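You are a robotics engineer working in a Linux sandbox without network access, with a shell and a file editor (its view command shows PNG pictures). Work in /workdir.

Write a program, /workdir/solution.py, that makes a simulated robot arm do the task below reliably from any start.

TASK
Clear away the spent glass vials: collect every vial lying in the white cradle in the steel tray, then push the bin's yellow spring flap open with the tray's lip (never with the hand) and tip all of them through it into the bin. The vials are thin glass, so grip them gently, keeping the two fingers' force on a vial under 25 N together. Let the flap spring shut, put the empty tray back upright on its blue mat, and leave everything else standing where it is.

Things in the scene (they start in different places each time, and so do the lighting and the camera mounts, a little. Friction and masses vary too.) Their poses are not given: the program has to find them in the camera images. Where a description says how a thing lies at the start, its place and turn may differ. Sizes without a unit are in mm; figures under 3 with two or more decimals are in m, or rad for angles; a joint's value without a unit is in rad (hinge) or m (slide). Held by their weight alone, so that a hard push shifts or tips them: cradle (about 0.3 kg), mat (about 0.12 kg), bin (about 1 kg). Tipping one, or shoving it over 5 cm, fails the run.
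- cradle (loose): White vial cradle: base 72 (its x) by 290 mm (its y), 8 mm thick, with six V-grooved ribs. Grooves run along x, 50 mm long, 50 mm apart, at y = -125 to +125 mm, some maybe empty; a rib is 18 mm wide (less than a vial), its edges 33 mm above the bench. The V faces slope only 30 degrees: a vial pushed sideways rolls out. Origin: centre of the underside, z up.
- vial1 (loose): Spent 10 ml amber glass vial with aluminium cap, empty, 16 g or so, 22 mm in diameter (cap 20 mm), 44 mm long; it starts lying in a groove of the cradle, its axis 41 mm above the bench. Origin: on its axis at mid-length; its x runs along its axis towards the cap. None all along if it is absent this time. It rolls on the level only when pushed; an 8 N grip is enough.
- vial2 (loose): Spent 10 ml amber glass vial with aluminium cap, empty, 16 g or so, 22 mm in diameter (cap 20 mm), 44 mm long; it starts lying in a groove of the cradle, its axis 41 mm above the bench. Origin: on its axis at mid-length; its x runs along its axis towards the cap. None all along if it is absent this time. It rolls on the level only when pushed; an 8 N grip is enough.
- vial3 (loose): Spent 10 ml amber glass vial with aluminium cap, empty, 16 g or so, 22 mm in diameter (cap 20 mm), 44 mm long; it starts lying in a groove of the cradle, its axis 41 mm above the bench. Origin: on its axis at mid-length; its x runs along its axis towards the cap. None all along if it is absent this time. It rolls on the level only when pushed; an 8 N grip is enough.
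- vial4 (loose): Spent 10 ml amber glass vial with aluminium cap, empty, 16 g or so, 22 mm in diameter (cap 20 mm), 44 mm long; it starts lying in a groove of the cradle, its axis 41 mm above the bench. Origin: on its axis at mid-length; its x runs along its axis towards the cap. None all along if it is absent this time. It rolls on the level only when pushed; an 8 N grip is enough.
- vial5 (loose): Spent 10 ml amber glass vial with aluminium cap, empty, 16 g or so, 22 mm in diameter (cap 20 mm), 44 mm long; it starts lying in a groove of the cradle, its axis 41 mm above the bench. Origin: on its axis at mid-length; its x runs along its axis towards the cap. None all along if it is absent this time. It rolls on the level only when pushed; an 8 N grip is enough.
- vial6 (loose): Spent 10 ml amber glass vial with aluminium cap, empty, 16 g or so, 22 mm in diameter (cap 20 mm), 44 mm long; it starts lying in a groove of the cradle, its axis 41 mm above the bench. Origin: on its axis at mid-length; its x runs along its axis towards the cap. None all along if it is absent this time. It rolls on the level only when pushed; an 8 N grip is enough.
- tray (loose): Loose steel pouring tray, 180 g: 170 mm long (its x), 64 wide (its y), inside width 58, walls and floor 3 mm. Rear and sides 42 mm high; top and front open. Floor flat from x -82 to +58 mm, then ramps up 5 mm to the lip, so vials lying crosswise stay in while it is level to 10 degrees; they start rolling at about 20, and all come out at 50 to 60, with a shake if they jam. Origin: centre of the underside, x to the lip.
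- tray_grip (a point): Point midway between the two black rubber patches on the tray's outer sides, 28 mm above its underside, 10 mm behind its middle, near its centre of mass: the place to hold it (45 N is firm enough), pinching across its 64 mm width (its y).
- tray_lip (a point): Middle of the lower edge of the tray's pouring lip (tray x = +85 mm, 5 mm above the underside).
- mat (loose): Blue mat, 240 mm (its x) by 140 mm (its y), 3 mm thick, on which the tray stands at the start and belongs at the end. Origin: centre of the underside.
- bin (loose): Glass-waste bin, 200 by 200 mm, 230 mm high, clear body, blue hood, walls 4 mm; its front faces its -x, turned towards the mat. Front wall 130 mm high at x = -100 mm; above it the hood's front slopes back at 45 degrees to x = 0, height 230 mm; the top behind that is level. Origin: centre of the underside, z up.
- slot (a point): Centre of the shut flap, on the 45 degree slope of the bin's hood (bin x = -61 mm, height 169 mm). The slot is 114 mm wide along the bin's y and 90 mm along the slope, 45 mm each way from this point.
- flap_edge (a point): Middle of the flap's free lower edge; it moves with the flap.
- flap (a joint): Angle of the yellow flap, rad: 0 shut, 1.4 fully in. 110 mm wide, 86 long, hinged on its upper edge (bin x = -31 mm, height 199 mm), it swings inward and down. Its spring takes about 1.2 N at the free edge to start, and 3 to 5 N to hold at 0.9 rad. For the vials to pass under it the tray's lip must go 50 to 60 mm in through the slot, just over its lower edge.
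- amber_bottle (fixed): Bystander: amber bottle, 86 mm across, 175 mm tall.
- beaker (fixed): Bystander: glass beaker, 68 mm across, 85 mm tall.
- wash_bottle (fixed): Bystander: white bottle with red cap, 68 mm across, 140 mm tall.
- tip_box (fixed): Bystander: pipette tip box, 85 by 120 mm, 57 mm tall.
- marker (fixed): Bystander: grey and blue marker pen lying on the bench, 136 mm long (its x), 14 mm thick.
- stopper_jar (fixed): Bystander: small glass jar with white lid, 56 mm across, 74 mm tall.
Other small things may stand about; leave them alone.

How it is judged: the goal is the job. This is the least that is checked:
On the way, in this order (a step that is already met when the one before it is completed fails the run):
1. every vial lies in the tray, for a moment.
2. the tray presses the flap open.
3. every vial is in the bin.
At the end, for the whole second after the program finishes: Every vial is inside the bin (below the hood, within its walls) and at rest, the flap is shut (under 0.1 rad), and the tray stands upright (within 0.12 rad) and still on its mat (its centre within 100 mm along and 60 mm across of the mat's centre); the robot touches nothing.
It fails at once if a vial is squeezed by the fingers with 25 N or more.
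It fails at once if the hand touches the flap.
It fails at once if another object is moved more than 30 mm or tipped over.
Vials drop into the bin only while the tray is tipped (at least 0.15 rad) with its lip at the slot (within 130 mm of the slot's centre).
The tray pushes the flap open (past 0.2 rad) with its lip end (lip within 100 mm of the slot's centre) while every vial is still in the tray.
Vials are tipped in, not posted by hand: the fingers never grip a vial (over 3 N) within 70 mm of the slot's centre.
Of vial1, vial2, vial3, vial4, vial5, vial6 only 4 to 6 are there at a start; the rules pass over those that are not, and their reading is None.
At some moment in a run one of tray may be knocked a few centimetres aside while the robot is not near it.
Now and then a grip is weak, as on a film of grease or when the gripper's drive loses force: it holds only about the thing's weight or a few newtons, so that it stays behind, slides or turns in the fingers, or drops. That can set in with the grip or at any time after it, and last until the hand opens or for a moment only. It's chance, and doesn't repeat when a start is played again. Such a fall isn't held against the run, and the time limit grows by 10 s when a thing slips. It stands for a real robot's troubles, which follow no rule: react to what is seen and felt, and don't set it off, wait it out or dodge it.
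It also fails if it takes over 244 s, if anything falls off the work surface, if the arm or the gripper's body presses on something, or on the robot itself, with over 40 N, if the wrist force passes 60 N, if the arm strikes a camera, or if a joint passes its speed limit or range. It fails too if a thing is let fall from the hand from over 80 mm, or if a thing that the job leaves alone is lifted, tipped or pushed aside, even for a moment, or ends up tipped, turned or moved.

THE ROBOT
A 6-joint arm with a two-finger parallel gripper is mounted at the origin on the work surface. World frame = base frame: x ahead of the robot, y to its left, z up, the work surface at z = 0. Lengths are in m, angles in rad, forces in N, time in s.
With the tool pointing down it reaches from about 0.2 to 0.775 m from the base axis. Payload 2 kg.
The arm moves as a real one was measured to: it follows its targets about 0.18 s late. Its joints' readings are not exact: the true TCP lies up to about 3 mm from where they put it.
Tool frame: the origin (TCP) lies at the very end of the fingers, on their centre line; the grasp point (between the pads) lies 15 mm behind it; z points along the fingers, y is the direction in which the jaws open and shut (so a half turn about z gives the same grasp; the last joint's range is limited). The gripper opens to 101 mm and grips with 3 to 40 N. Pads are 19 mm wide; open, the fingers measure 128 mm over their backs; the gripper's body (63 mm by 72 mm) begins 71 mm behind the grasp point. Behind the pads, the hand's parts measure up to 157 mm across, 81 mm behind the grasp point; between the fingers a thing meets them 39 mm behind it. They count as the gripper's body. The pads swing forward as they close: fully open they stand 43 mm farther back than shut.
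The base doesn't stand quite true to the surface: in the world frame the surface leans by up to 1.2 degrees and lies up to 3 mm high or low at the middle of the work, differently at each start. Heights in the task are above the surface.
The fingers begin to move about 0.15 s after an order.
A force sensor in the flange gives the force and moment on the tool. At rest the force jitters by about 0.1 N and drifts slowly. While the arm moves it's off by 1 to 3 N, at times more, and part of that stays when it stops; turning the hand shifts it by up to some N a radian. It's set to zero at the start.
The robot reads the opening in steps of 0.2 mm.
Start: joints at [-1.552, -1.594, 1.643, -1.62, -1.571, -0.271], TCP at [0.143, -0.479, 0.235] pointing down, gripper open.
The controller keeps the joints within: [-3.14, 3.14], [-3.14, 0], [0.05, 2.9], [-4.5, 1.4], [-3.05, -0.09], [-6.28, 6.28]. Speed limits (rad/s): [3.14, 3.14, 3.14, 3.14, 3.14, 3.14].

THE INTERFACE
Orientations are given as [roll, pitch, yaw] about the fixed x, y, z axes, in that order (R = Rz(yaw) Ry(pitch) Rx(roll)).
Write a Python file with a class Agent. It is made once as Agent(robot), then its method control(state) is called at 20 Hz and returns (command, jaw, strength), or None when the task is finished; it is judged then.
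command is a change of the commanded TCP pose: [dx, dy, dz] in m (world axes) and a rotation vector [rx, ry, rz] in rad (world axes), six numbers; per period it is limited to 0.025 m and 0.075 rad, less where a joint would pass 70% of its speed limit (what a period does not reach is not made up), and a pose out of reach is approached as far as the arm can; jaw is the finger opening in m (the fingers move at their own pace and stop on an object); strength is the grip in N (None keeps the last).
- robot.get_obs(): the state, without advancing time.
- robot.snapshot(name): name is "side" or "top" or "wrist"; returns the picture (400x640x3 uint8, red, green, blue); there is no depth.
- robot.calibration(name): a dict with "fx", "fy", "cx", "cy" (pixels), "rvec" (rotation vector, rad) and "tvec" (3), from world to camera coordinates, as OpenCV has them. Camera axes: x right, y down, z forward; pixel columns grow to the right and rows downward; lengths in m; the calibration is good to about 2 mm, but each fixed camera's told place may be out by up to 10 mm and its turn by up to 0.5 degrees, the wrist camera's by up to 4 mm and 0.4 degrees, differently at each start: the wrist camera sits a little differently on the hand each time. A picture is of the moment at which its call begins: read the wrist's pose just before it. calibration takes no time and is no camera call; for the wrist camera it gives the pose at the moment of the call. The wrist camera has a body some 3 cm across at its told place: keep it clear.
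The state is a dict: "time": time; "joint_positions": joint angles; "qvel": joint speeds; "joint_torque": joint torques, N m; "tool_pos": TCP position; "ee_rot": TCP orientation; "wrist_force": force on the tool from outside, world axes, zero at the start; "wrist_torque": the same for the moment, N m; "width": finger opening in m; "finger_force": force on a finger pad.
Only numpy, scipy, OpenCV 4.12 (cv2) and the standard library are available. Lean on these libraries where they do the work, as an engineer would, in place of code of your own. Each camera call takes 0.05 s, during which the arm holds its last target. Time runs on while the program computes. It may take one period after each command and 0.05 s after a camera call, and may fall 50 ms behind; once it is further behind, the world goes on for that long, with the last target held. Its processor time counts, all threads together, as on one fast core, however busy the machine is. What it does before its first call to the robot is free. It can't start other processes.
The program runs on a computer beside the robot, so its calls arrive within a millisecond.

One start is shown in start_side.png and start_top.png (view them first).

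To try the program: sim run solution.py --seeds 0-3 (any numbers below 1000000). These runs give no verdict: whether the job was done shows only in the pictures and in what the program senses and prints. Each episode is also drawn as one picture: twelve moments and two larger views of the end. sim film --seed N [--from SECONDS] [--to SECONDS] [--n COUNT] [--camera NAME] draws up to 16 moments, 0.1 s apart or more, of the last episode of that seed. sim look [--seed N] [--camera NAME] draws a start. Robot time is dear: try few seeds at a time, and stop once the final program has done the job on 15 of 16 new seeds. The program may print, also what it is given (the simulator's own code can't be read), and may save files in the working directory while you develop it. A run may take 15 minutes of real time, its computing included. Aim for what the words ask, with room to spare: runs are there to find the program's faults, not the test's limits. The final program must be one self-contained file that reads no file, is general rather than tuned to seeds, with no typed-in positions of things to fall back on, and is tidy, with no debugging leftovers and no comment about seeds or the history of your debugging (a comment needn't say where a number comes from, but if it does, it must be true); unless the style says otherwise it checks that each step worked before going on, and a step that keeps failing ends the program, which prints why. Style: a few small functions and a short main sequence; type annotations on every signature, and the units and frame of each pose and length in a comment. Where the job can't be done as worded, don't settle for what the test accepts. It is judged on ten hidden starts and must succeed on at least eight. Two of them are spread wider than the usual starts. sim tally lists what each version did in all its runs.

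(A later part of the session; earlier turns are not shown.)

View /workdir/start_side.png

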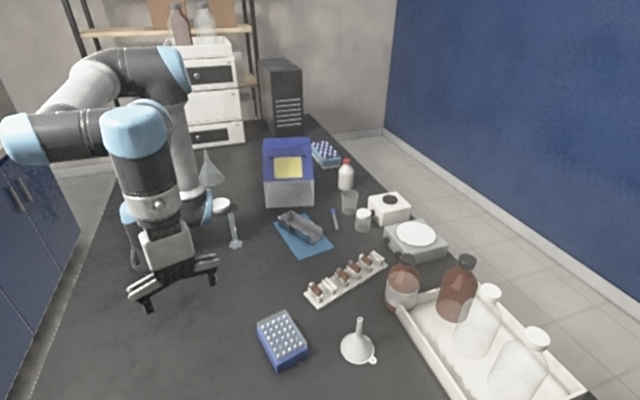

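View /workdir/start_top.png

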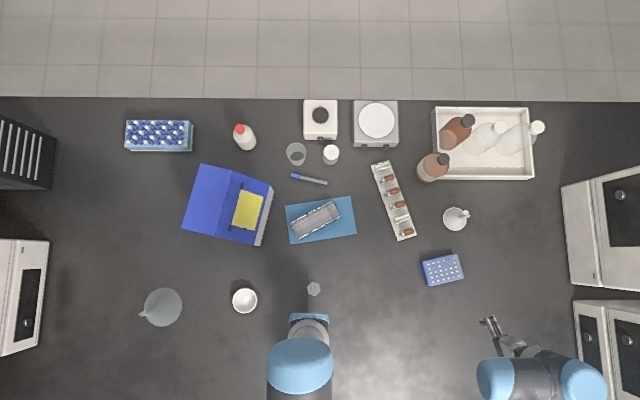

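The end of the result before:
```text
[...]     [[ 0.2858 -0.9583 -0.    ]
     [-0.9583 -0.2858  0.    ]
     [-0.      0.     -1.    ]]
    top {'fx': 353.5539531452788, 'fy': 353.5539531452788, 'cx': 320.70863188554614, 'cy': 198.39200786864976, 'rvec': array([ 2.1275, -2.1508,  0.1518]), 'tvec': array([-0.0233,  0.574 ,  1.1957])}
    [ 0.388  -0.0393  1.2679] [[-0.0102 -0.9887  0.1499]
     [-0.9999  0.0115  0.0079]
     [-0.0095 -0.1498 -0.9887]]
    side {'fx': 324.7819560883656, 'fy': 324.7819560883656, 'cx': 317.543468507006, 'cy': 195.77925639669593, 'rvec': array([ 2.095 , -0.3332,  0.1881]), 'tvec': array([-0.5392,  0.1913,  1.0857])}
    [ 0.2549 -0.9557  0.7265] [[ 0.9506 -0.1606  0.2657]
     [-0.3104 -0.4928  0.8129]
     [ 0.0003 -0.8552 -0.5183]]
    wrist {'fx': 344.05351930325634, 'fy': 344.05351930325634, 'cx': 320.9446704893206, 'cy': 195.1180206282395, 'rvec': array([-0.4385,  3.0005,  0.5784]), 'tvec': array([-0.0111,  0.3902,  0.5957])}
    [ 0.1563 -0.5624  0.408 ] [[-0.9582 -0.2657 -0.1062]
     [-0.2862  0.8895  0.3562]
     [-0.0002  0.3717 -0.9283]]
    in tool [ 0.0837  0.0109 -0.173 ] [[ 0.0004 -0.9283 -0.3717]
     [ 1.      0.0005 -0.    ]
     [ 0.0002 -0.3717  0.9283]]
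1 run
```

```bash
cd /workdir; python3 -c "
import cv2,numpy as np
I=[cv2.resize(cv2.imread(f'pics/look_{i}.png')[120:300,110:480],None,fx=2.6,fy=2.6,interpolation=cv2.INTER_CUBIC) for i in (1,2,6,7,8,9)]
cv2.imwrite('m.png',np.vstack([np.hstack(I[i:i+2]) for i in (0,2,4)]))
for i,pts in ((1,[(215,303),(230,192),(225,150),(360,298),(245,355),(270,440)]),(2,[(230,350),(225,200),(215,155),(360,305)])):
  h=cv2.cvtColor(cv2.imread(f'pics/look_{i}.png'),cv2.COLOR_BGR2HSV); print([h[p] for p in pts])
"; for s in $(seq 9 32); do sim look --seed $s --camera top; done >/dev/null; ls pics | wc -l
```

View /workdir/m.png

```text
[array([102, 111, 199], dtype=uint8), array([ 28, 124, 254], dtype=uint8), array([115, 143, 232], dtype=uint8), array([102,  80, 143], dtype=uint8), array([  9,  58, 171], dtype=uint8), array([110,  52, 206], dtype=uint8)]
[array([102,  90, 184], dtype=uint8), array([ 27, 136, 189], dtype=uint8), array([115, 111, 255], dtype=uint8), array([101,  79, 138], dtype=uint8)]
34
```

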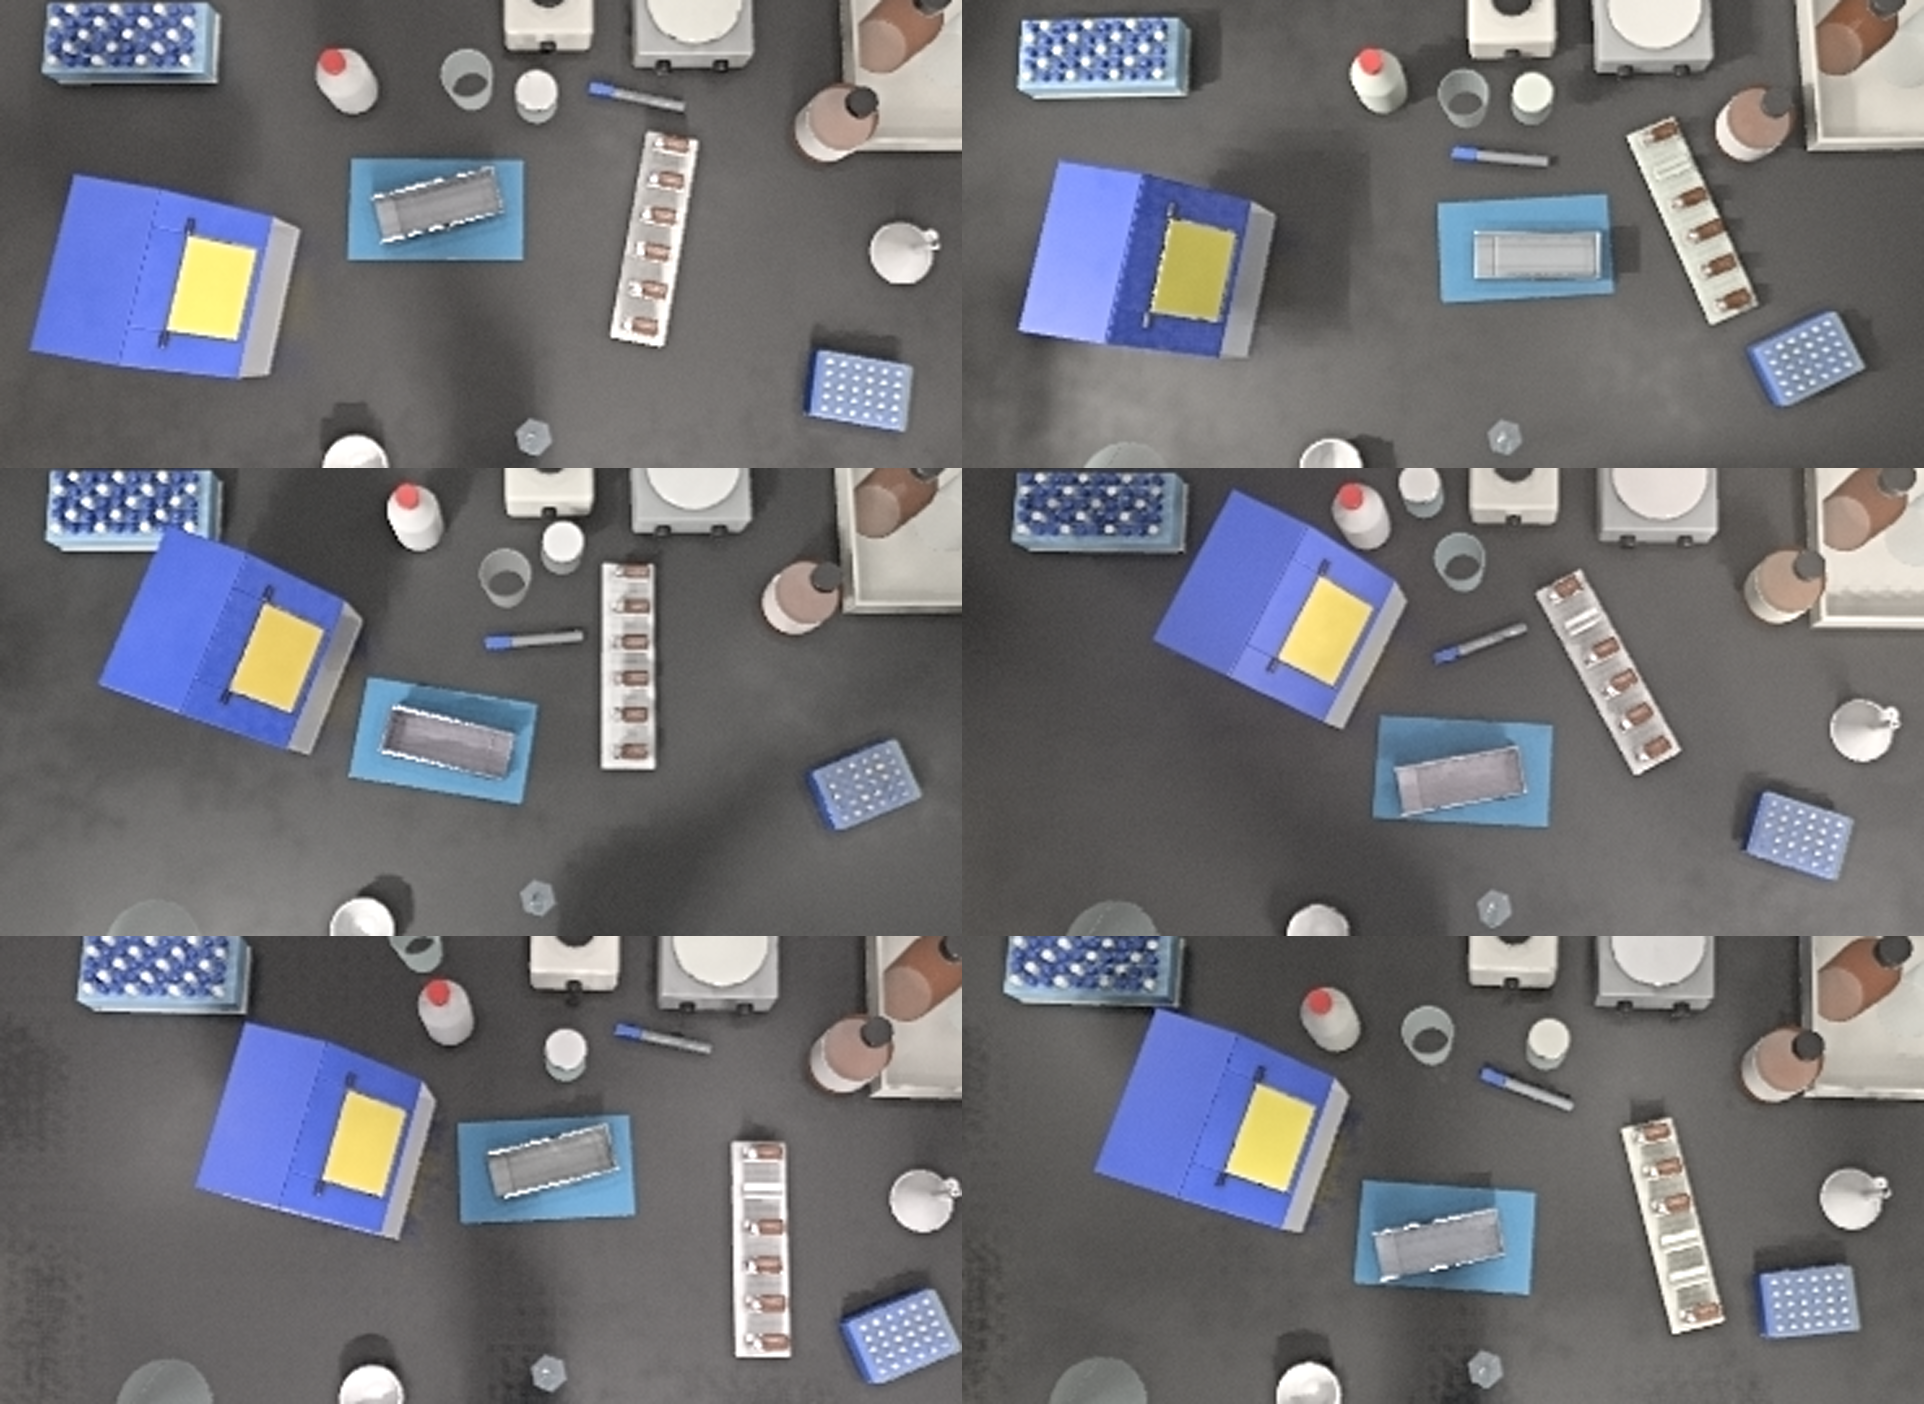

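```bash
cd /workdir; python3 -c "
import cv2,numpy as np
I=[cv2.resize(cv2.imread(f'pics/look_{i}.png')[110:300,110:480],None,fx=1.35,fy=1.35,interpolation=cv2.INTER_CUBIC) for i in range(11,35)]
for k,im in enumerate(I): cv2.putText(im,str(k+9),(5,245),0,.7,(0,255,0),2)
cv2.imwrite('m.png',np.vstack([np.hstack(I[i:i+4]) for i in range(0,24,4)]))
"
```

View /workdir/m.png

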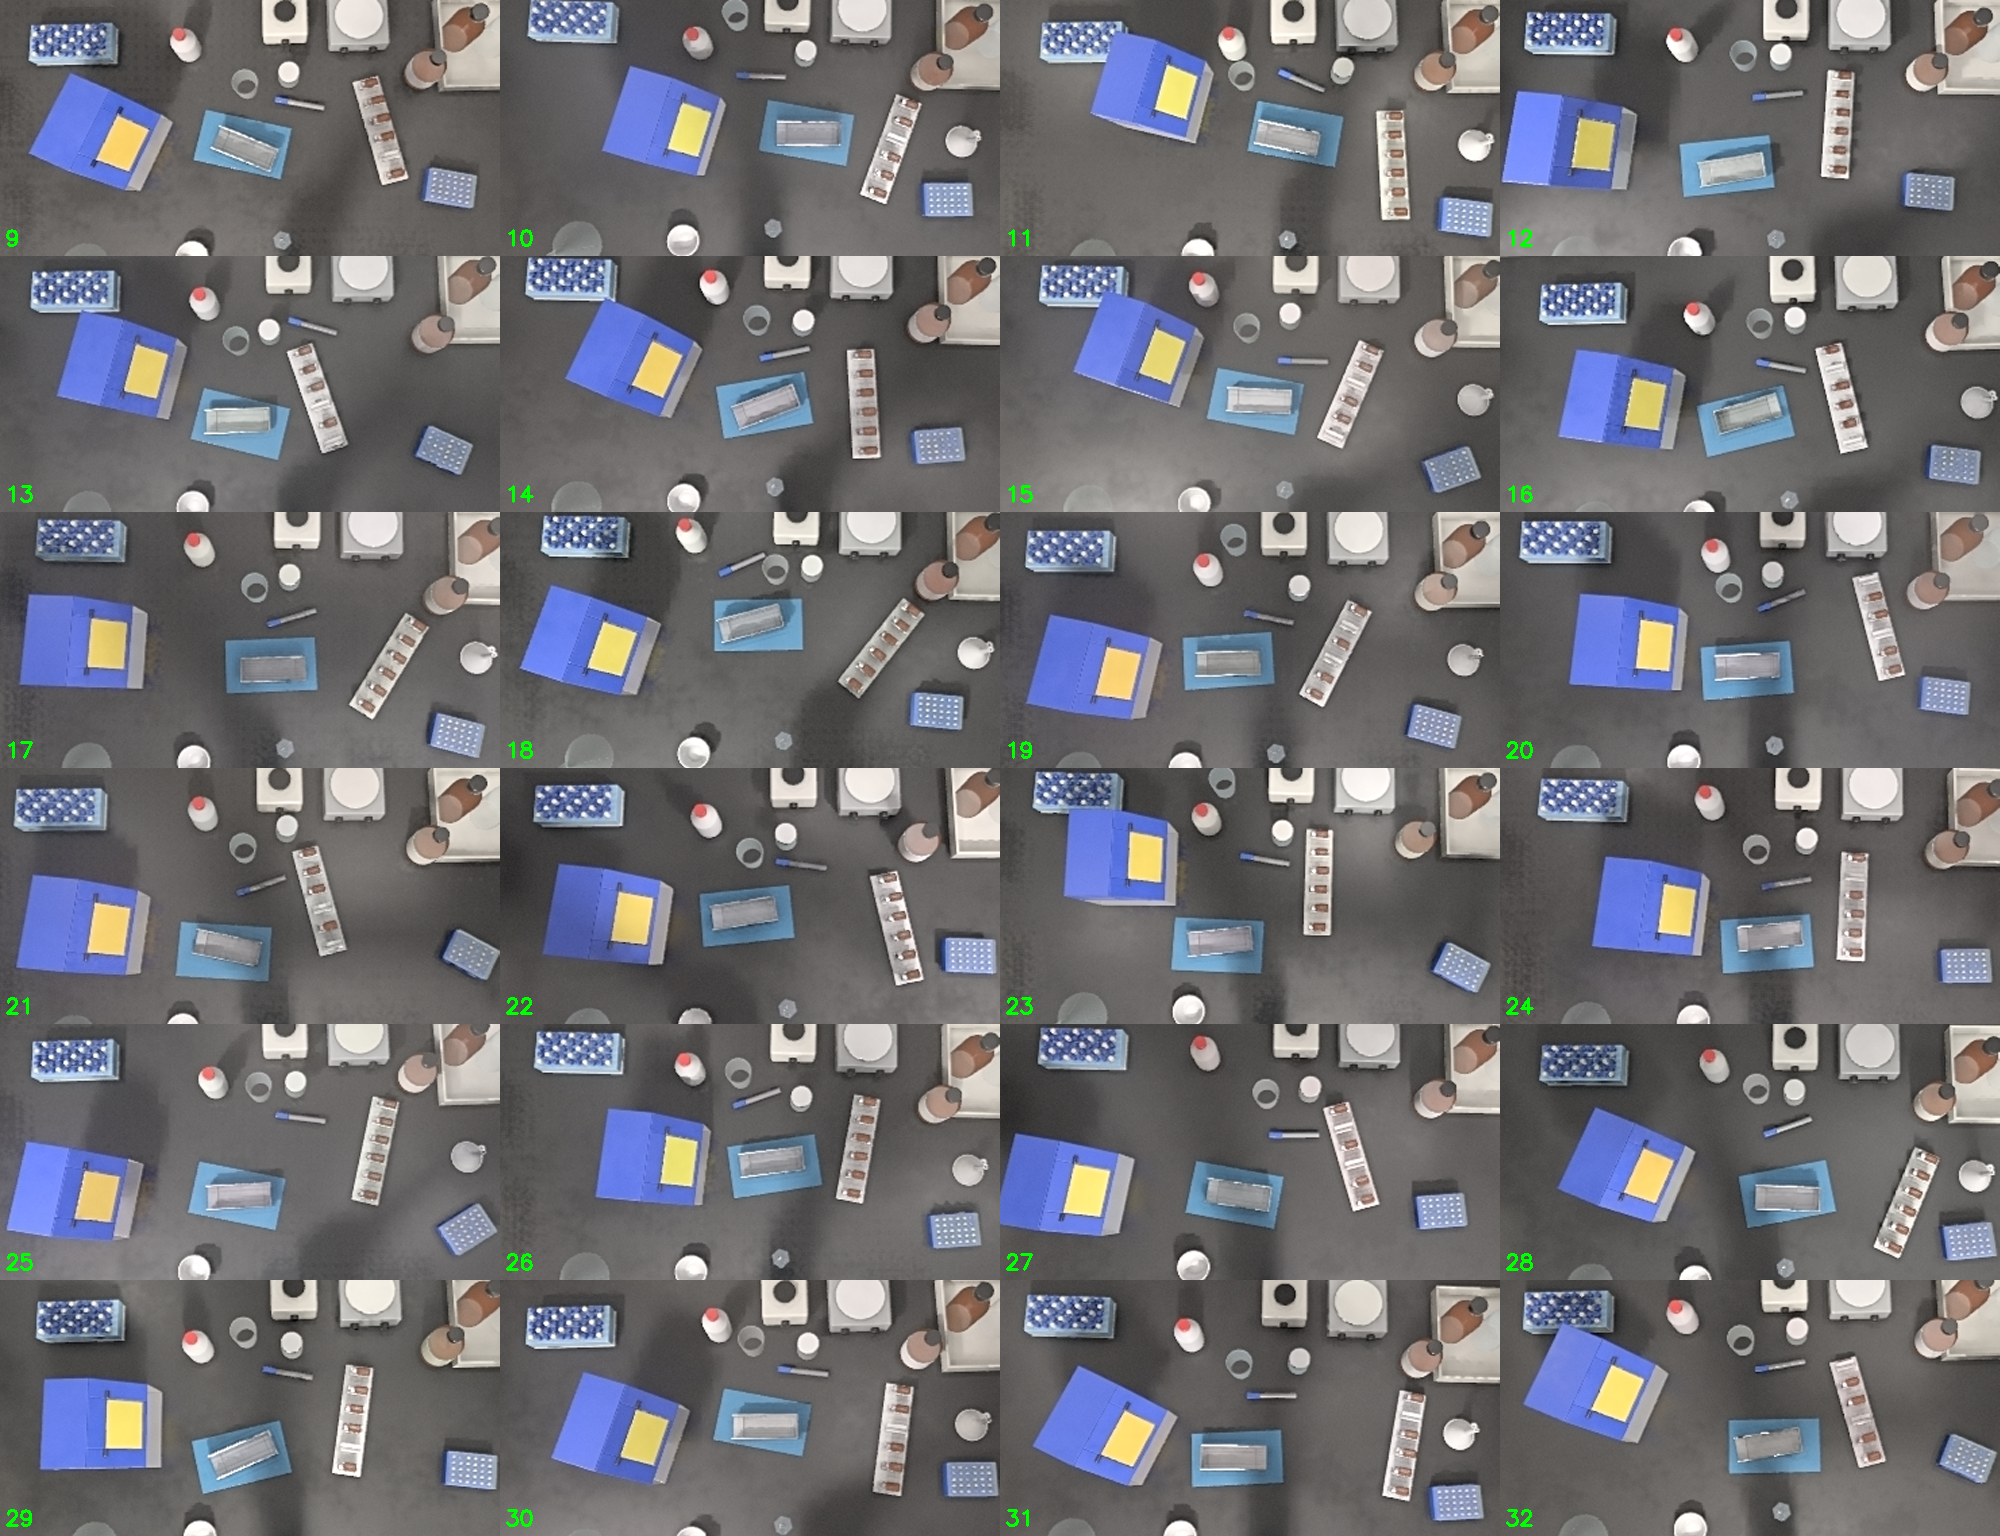

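```bash
cd /workdir; cat > base0.py <<'E'
import numpy as np, cv2, pickle
from scipy.spatial.transform import Rotation as Rot
np.set_printoptions(precision=4,suppress=True,linewidth=150)
def down(yaw): return Rot.from_euler('xyz',[np.pi,0,yaw]).as_matrix()
class View:
    def __init__(s,img,c,p=None,R=None):
        s.img=img; s.K=np.array([[c['fx'],0,c['cx']],[0,c['fy'],c['cy']],[0,0,1]])
        s.R=cv2.Rodrigues(np.array(c['rvec'],float))[0]; s.t=np.array(c['tvec'],float).ravel(); s.p=p; s.Rt=R
    def plan(s,z,x0,y0,nx,ny,res):
        A=np.array([[res,0,x0],[0,res,y0],[0,0,z]])
        M=s.R@A; M[:,2]+=s.t
        return cv2.warpPerspective(s.img,s.K@M,(nx,ny),flags=cv2.INTER_LINEAR|cv2.WARP_INVERSE_MAP)
X0,Y0,RES=0.1,-0.75,0.003
def find_rect(mask,size,ring=0.012):
    best=(-9,)
    n=int(np.hypot(*size)/2/RES)+8
    g=np.mgrid[-n:n+1,-n:n+1]*RES
    for a in np.arange(0,np.pi,np.pi/60):
        u=np.abs(g[1]*np.cos(a)+g[0]*np.sin(a))-size[0]/2; v=np.abs(-g[1]*np.sin(a)+g[0]*np.cos(a))-size[1]/2
        d=np.maximum(u,v); i=d<0; o=(d>0)&(d<ring)
        r=cv2.filter2D(mask.astype(np.float32),-1,(i/i.sum()-o/o.sum()).astype(np.float32))
        _,m,_,l=cv2.minMaxLoc(r)
        if m>best[0]: best=(m,X0+l[0]*RES,Y0+l[1]*RES,a)
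    return best
def coarse(v):
    h=cv2.cvtColor(v.plan(.003,X0,Y0,260,500,RES),cv2.COLOR_RGB2HSV)
    mat=find_rect(cv2.inRange(h,(94,60,70),(108,255,255))>0,(.24,.14))
    h=cv2.cvtColor(v.plan(.015,X0,Y0,260,500,RES),cv2.COLOR_RGB2HSV)
    cr=find_rect(((h[...,2]>150)&(h[...,1]<50))|((h[...,0]<20)&(h[...,1]>50)),(.076,.29))
    h=cv2.cvtColor(v.plan(.169,X0,Y0,260,500,RES),cv2.COLOR_RGB2HSV)
    fl=find_rect(cv2.inRange(h,(15,70,110),(40,255,255))>0,(.07,.11))
    return mat,cr,fl
class Base:
    def __init__(s,robot):
        s.r=robot; s.st=robot.get_obs(); s.p=s.st['tool_pos'].copy(); s.R=Rot.from_euler('xyz',s.st['ee_rot']).as_matrix()
        s.jaw=.101; s.f=8; s.g=s.main(); s.log={}; s.tr=[]
    def control(s,st):
        s.st=st
        s.tr.append(np.r_[st['time'],st['tool_pos'],s.p,st['wrist_force'],st['width'],st['finger_force'],st['wrist_torque']])
        c=next(s.g,None)
        return None if c is None else (c,s.jaw,s.f)
    def go(s,p,R=None,v=.3,w=1.1,settle=.4,stop=None):
        p=np.array(p,float); R=s.R if R is None else R
        d=p-s.p; rv=Rot.from_matrix(R@s.R.T).as_rotvec()
        n=max(int(np.ceil(1.3*max(np.linalg.norm(d)/v,np.linalg.norm(rv)/w)/.05)),4)
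        k=np.minimum(1,np.minimum(np.arange(n)+.5,n-.5-np.arange(n))/min(n*.23,8)); k/=k.sum()
        for a in k:
            s.p=s.p+d*a; s.R=Rot.from_rotvec(rv*a).as_matrix()@s.R
            yield np.r_[d*a,rv*a]
            if stop and stop(): return
        yield from s.wait(settle)
    def wait(s,t):
        for _ in range(int(round(t/.05))): yield np.zeros(6)
    def snap(s,key,name='wrist'):
        o=s.r.get_obs(); c=s.r.calibration(name); im=s.r.snapshot(name)
        s.log[key]=(im,c,o['tool_pos'],Rot.from_euler('xyz',o['ee_rot']).as_matrix(),o['width'])
        return View(im,c)
E
cat base0.py > probe1.py; cat >> probe1.py <<'E'
class Agent(Base):
    def look(s,key,c,yaw,z):
        R=down(yaw)
        yield from s.go(np.r_[c[:2],z]-R[:,0]*(0.084-.17*(z+.173-c[2])),R,settle=.6)
        s.snap(key); print(key,s.st['time'],s.st['tool_pos']-s.p,s.st['wrist_force'],s.st['joint_positions'])
    def main(s):
        mat,cr,fl=coarse(s.snap('top','top')); s.snap('side','side'); print(mat,cr,fl)
        s.log['coarse']=(mat,cr,fl)
        yield from s.go(s.p+[0,0,.04])
        c=np.array([cr[1],cr[2],.02]); 
        yield from s.go([cr[1],cr[2],.27],down(cr[3]-np.pi))
        yield from s.look('cr0',c,cr[3]-np.pi,.2)
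        yield from s.go(s.p,down(cr[3]-np.pi/2),settle=0)
        yield from s.look('cr1',c,cr[3],.2)
        yield from s.look('cr2',c,cr[3],.10)
        yield from s.go(s.p+[0,0,.1])
        m=np.array([mat[1],mat[2],.0])
        yield from s.look('m0',m,mat[3]-np.pi/2,.18)
        yield from s.look('m1',m,mat[3]-np.pi/2,.09)
        for w in (.08,.064,.036,.022,0):
            s.jaw=w; yield from s.wait(.8); s.snap('w%d'%(w*1000))
        # touch the mat near a corner
        u=np.array([np.cos(mat[3]),np.sin(mat[3]),0]); v=np.array([-u[1],u[0],0])
        q=m+u*.105+v*.052
        yield from s.go(q+[0,0,.09]); 
        for w in (0,.036,):
            s.jaw=w
            yield from s.go(q-u*w/2+[0,0,.016],settle=.6); f0=s.st['wrist_force'].copy()
            yield from s.go(q-u*w/2+[0,0,-.016],v=.008,stop=lambda:s.st['wrist_force'][2]-f0[2]>4)
            print('touch',w,s.st['time'],s.st['tool_pos'],s.st['wrist_force']-f0)
            yield from s.go(s.p+[0,0,.02],v=.1)
        s.jaw=.101
        yield from s.go(s.p+[0,0,.1])
        yield from s.look('m2',m,mat[3],.12)
        yield from s.go(s.p+[0,0,.18])
        f=np.array([fl[1],fl[2],.169])
        yield from s.look('f0',f,fl[3],.30)
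        s.log['tr']=np.array(s.tr)
        pickle.dump(s.log,open('d/p1_%d.pk'%int(mat[1]*1000+mat[2]*1e5),'wb'))
E
sim run probe1.py --seeds 5; ls d
```

```text
seed 5: ran (36.64 s, 2.24 s of it while the program computed)
  peaks (forces smoothed over 0.04 s; joint_speed as a share of its limit): {'wrist_N': 10.7, 'joint_speed': 0.45}
  printed:
    (0.31936874985694885, 0.475, 0.11699999999999999, np.float64(1.361356816555577)) (0.8108290433883667, 0.5740000000000001, -0.138, np.float64(1.5184364492350666)) (0.8444249629974365, 0.5650000000000001, 0.30299999999999994, np.float64(1.2042771838760873))
    cr0 6.6917 [-0. -0.  0.] [ 2.23   -0.0151  0.3735] [-0.4263 -1.3773  1.4963 -1.6897 -1.5708  1.1969]
    cr1 11.1417 [-0.  0. -0.] [ 1.6962 -7.38    0.8021] [-0.5026 -1.3563  1.4707 -1.6852 -1.5708 -2.021 ]
    cr2 12.2417 [-0.      0.      0.0001] [ 1.9499 -7.5585  0.341 ] [-0.5288 -1.2916  1.6514 -1.9305 -1.5708 -2.0472]
    m0 15.7917 [ 0. -0. -0.] [-1.9905 -3.466  -0.1901] [-0.0267 -1.6581  1.8451 -1.7578 -1.5708  0.1826]
    m1 16.8417 [0.     0.     0.0001] [-2.3271 -2.9799  1.1713] [-0.0203 -1.6229  2.0542 -2.002  -1.5708  0.1891]
    touch 0 24.6417 [0.446  0.2306 0.0076] [-2.1844 -0.886   6.3801]
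    touch 0.036 28.4417 [0.4424 0.213  0.0034] [-1.8967 -1.0399  7.9423]
    m2 32.4917 [-0.  0. -0.] [ 0.7263 -7.7346  0.4166] [-0.1091 -1.5996  1.9494 -1.9206 -1.5708 -1.4703]
    f0 35.2917 [-0. -0. -0.] [ 0.1896 -7.7628 -0.0246] [ 0.2391 -1.2966  1.1394 -1.4136 -1.5708 -0.9653]
seed 5 drawn, picture: /workdir/pics/film_2_5.png
1 run
p1_12175.pk
```

```bash
cd /workdir; python3 -c "
import cv2,numpy as np,pickle
L=pickle.load(open('d/p1_12175.pk','rb'))
ks=['cr0','cr1','cr2','m0','m1','m2','f0','w64','w0']
I=[L[k][0][...,::-1] for k in ks]
cv2.imwrite('m.png',np.vstack([np.hstack(I[i:i+3]) for i in (0,3,6)]))
np.set_printoptions(precision=4,suppress=True,linewidth=170)
T=L['tr']; i=np.searchsorted(T[:,0],23.7); print(T[i:i+25,[0,3,6,7,8,9,10]])
i=np.searchsorted(T[:,0],16.9); print(T[i:i+50,[0,10,11]].T)
im,c,p,R,w=L['m0']; Rc=cv2.Rodrigues(np.array(c['rvec']))[0]; print(c,R.T@(-Rc.T@c['tvec']-p),R.T@Rc.T)
"
```

View /workdir/m.png

View /workdir/pics/film_2_5.png

```text
[[23.7417  0.0135  0.0123 -2.6901 -3.7922  0.1828 -0.    ]
 [23.7917  0.0131  0.012  -2.244  -4.1432  0.2456 -0.    ]
 [23.8417  0.0128  0.0117 -2.2187 -4.5043  0.0156 -0.    ]
 [23.8917  0.0125  0.0113 -2.3946 -3.9256  0.4459 -0.    ]
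 [23.9417  0.0121  0.011  -2.2994 -4.1773  0.1431 -0.    ]
 [23.9917  0.0118  0.0107 -2.0578 -3.8465 -0.0815 -0.    ]
 [24.0417  0.0115  0.0103 -2.2924 -3.7999  0.4486 -0.    ]
 [24.0917  0.0111  0.01   -2.55   -4.1461  0.1531 -0.    ]
 [24.1417  0.0108  0.0097 -2.6642 -4.2634  0.2178 -0.    ]
 [24.1917  0.0105  0.0093 -2.3914 -4.1283  0.6776 -0.    ]
 [24.2417  0.0101  0.009  -2.482  -4.0703  0.3076 -0.    ]
 [24.2917  0.0098  0.0087 -2.3359 -4.0462  0.4636 -0.    ]
 [24.3417  0.0095  0.0083 -2.6068 -3.3819  0.3991 -0.    ]
 [24.3917  0.0091  0.008  -2.4216 -3.4267  0.1462 -0.    ]
 [24.4417  0.0088  0.0077 -2.4896 -3.3202 -0.2177 -0.    ]
 [24.4917  0.0085  0.0073 -2.842  -3.4315  0.2428 -0.    ]
 [24.5417  0.0081  0.007  -2.5399 -3.3149 -0.1725 -0.    ]
 [24.5917  0.0078  0.0067 -2.5737 -3.5845 -0.3592 -0.    ]
 [24.6417  0.0076  0.0063 -4.2673 -3.8565  6.6389 -0.    ]
 [24.6917  0.0075  0.0079 -5.1127 -3.8571 11.277  -0.    ]
 [24.7417  0.0076  0.0121 -4.009  -3.9803  8.1236 -0.    ]
 [24.7917  0.008   0.0163 -2.1699 -3.0539 -1.1251 -0.    ]
 [24.8417  0.0096  0.0206 -1.6376 -3.8279 -0.8549 -0.    ]
 [24.8917  0.0123  0.0248 -2.1269 -3.3177 -0.1197 -0.    ]
 [24.9417  0.0157  0.0263 -1.8015 -3.5029 -0.0647 -0.    ]]
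[[16.9417 16.9917 17.0417 17.0917 17.1417 17.1917 17.2417 17.2917 17.3417 17.3917 17.4417 17.4917 17.5417 17.5917 17.6417 17.6917 17.7917 17.8417 17.8917 17.9417
  17.9917 18.0417 18.0917 18.1417 18.1917 18.2417 18.2917 18.3417 18.3917 18.4417 18.4917 18.5417 18.6417 18.6917 18.7417 18.7917 18.8417 18.8917 18.9417 18.9917
  19.0417 19.0917 19.1417 19.1917 19.2417 19.2917 19.3417 19.3917 19.4917 19.5417]
 [ 0.1009  0.1009  0.1009  0.0982  0.0946  0.0903  0.0849  0.0804  0.08    0.08    0.08    0.08    0.08    0.08    0.08    0.08    0.08    0.08    0.08    0.0751
   0.0686  0.0642  0.064   0.064   0.064   0.064   0.064   0.064   0.064   0.064   0.064   0.064   0.064   0.064   0.064   0.0589  0.0526  0.0464  0.0399  0.0361
   0.0359  0.0359  0.0359  0.0359  0.0359  0.0359  0.0359  0.0359  0.0359  0.0359]
 [ 0.      0.      0.      0.      0.      0.      0.      0.      0.      0.      0.      0.      0.      0.      0.      0.      0.      0.      0.      0.
   0.      0.      0.      0.      0.      0.      0.      0.      0.      0.      0.      0.      0.      0.      0.      0.      0.      0.      0.      0.
   0.      0.      0.      0.      0.      0.      0.      0.      0.      0.    ]]
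{'fx': 344.05351930325634, 'fy': 344.05351930325634, 'cx': 320.9446704893206, 'cy': 195.1180206282395, 'rvec': array([-1.8073,  2.2305,  0.4302]), 'tvec': array([0.2021, 0.333 , 0.5135])} [ 0.0837  0.0109 -0.173 ] [[ 0.0004 -0.9283 -0.3717]
 [ 1.      0.0005 -0.    ]
 [ 0.0002 -0.3717  0.9283]]
```

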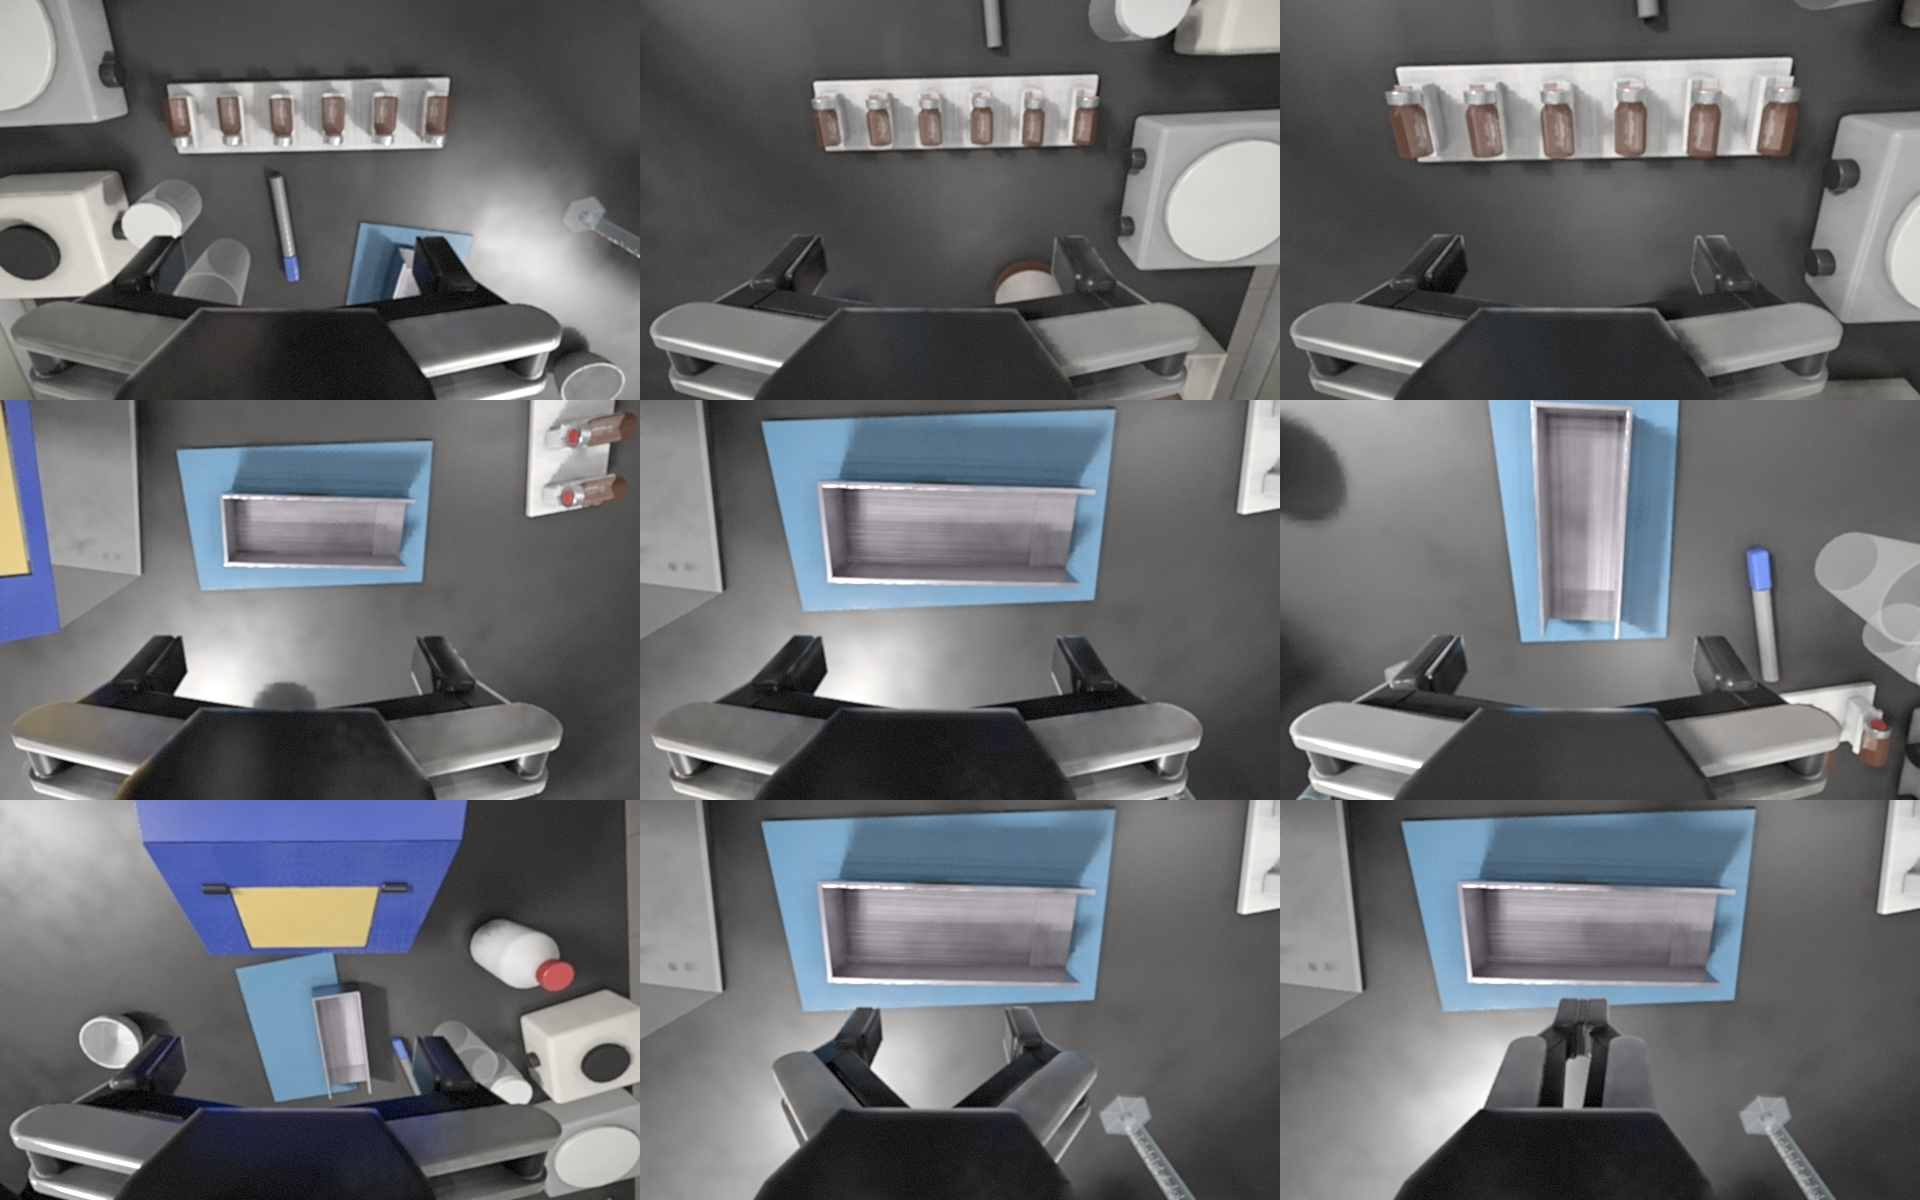

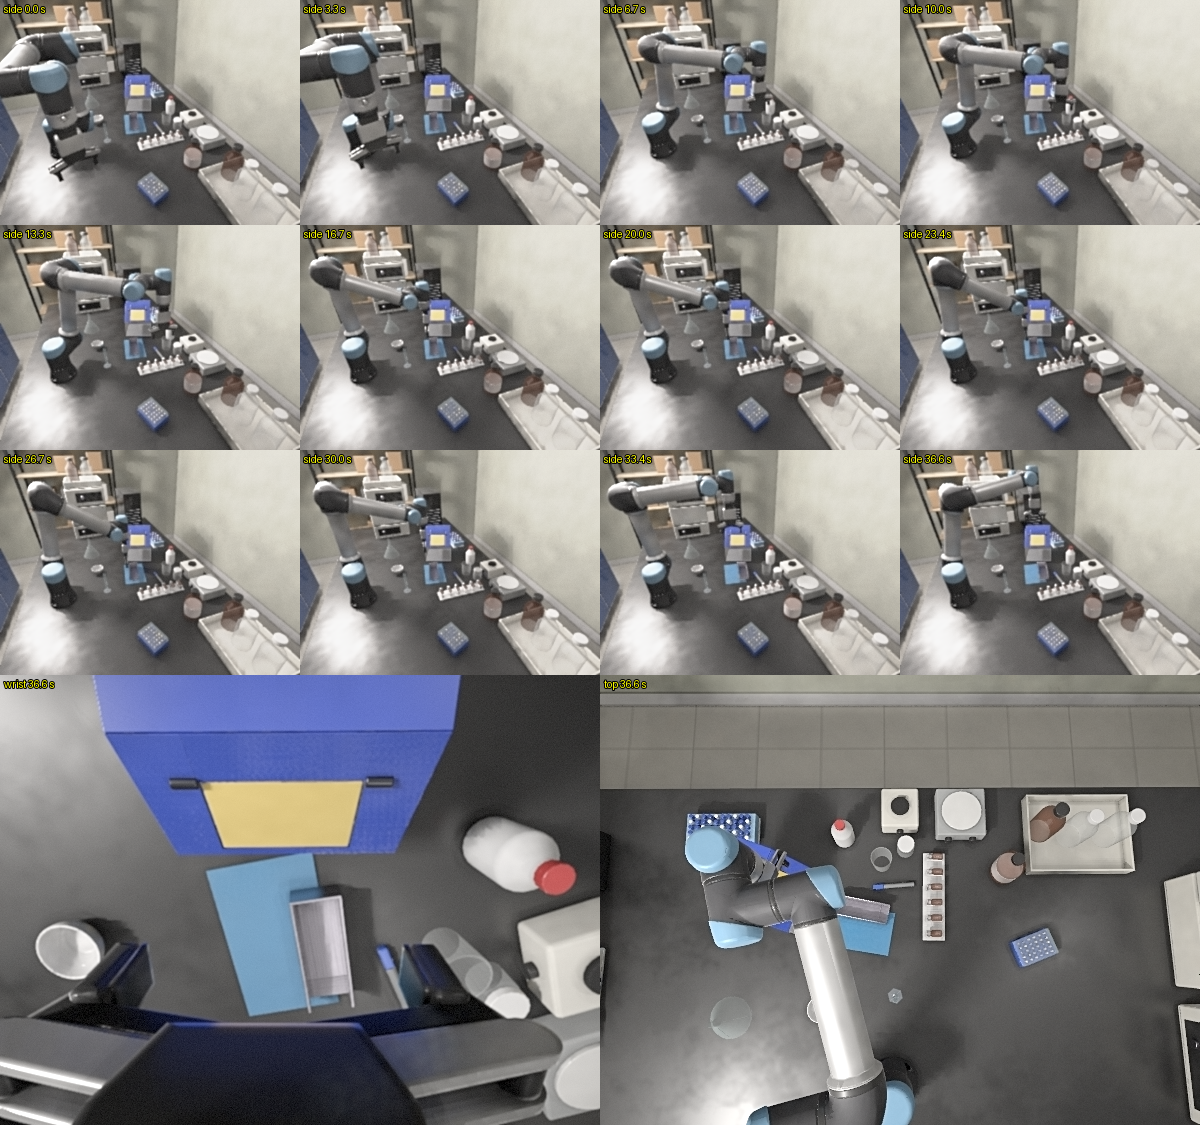

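```bash
cd /workdir; python3 -c "
import cv2,numpy as np,pickle
L=pickle.load(open('d/p1_12175.pk','rb'))
def red(im):
    f=cv2.GaussianBlur(im.astype(np.float32),(0,0),.7); r=(f[...,0]-f[...,1])/(f[...,0]+f[...,1]+10); return np.dstack([np.clip(r*900,0,255).astype(np.uint8)]*3)
z=lambda a:cv2.resize(a[...,::-1],None,fx=4,fy=4,interpolation=cv2.INTER_CUBIC)
a=L['cr2'][0][50:170,90:540]; b=L['cr0'][0][65:165,90:540]
c=np.hstack([L['w22'][0][180:330,190:415],L['w36'][0][180:330,190:415]])
cv2.imwrite('m.png',np.vstack([z(a),z(red(a)),z(b),z(c)]))
"
```

View /workdir/m.png

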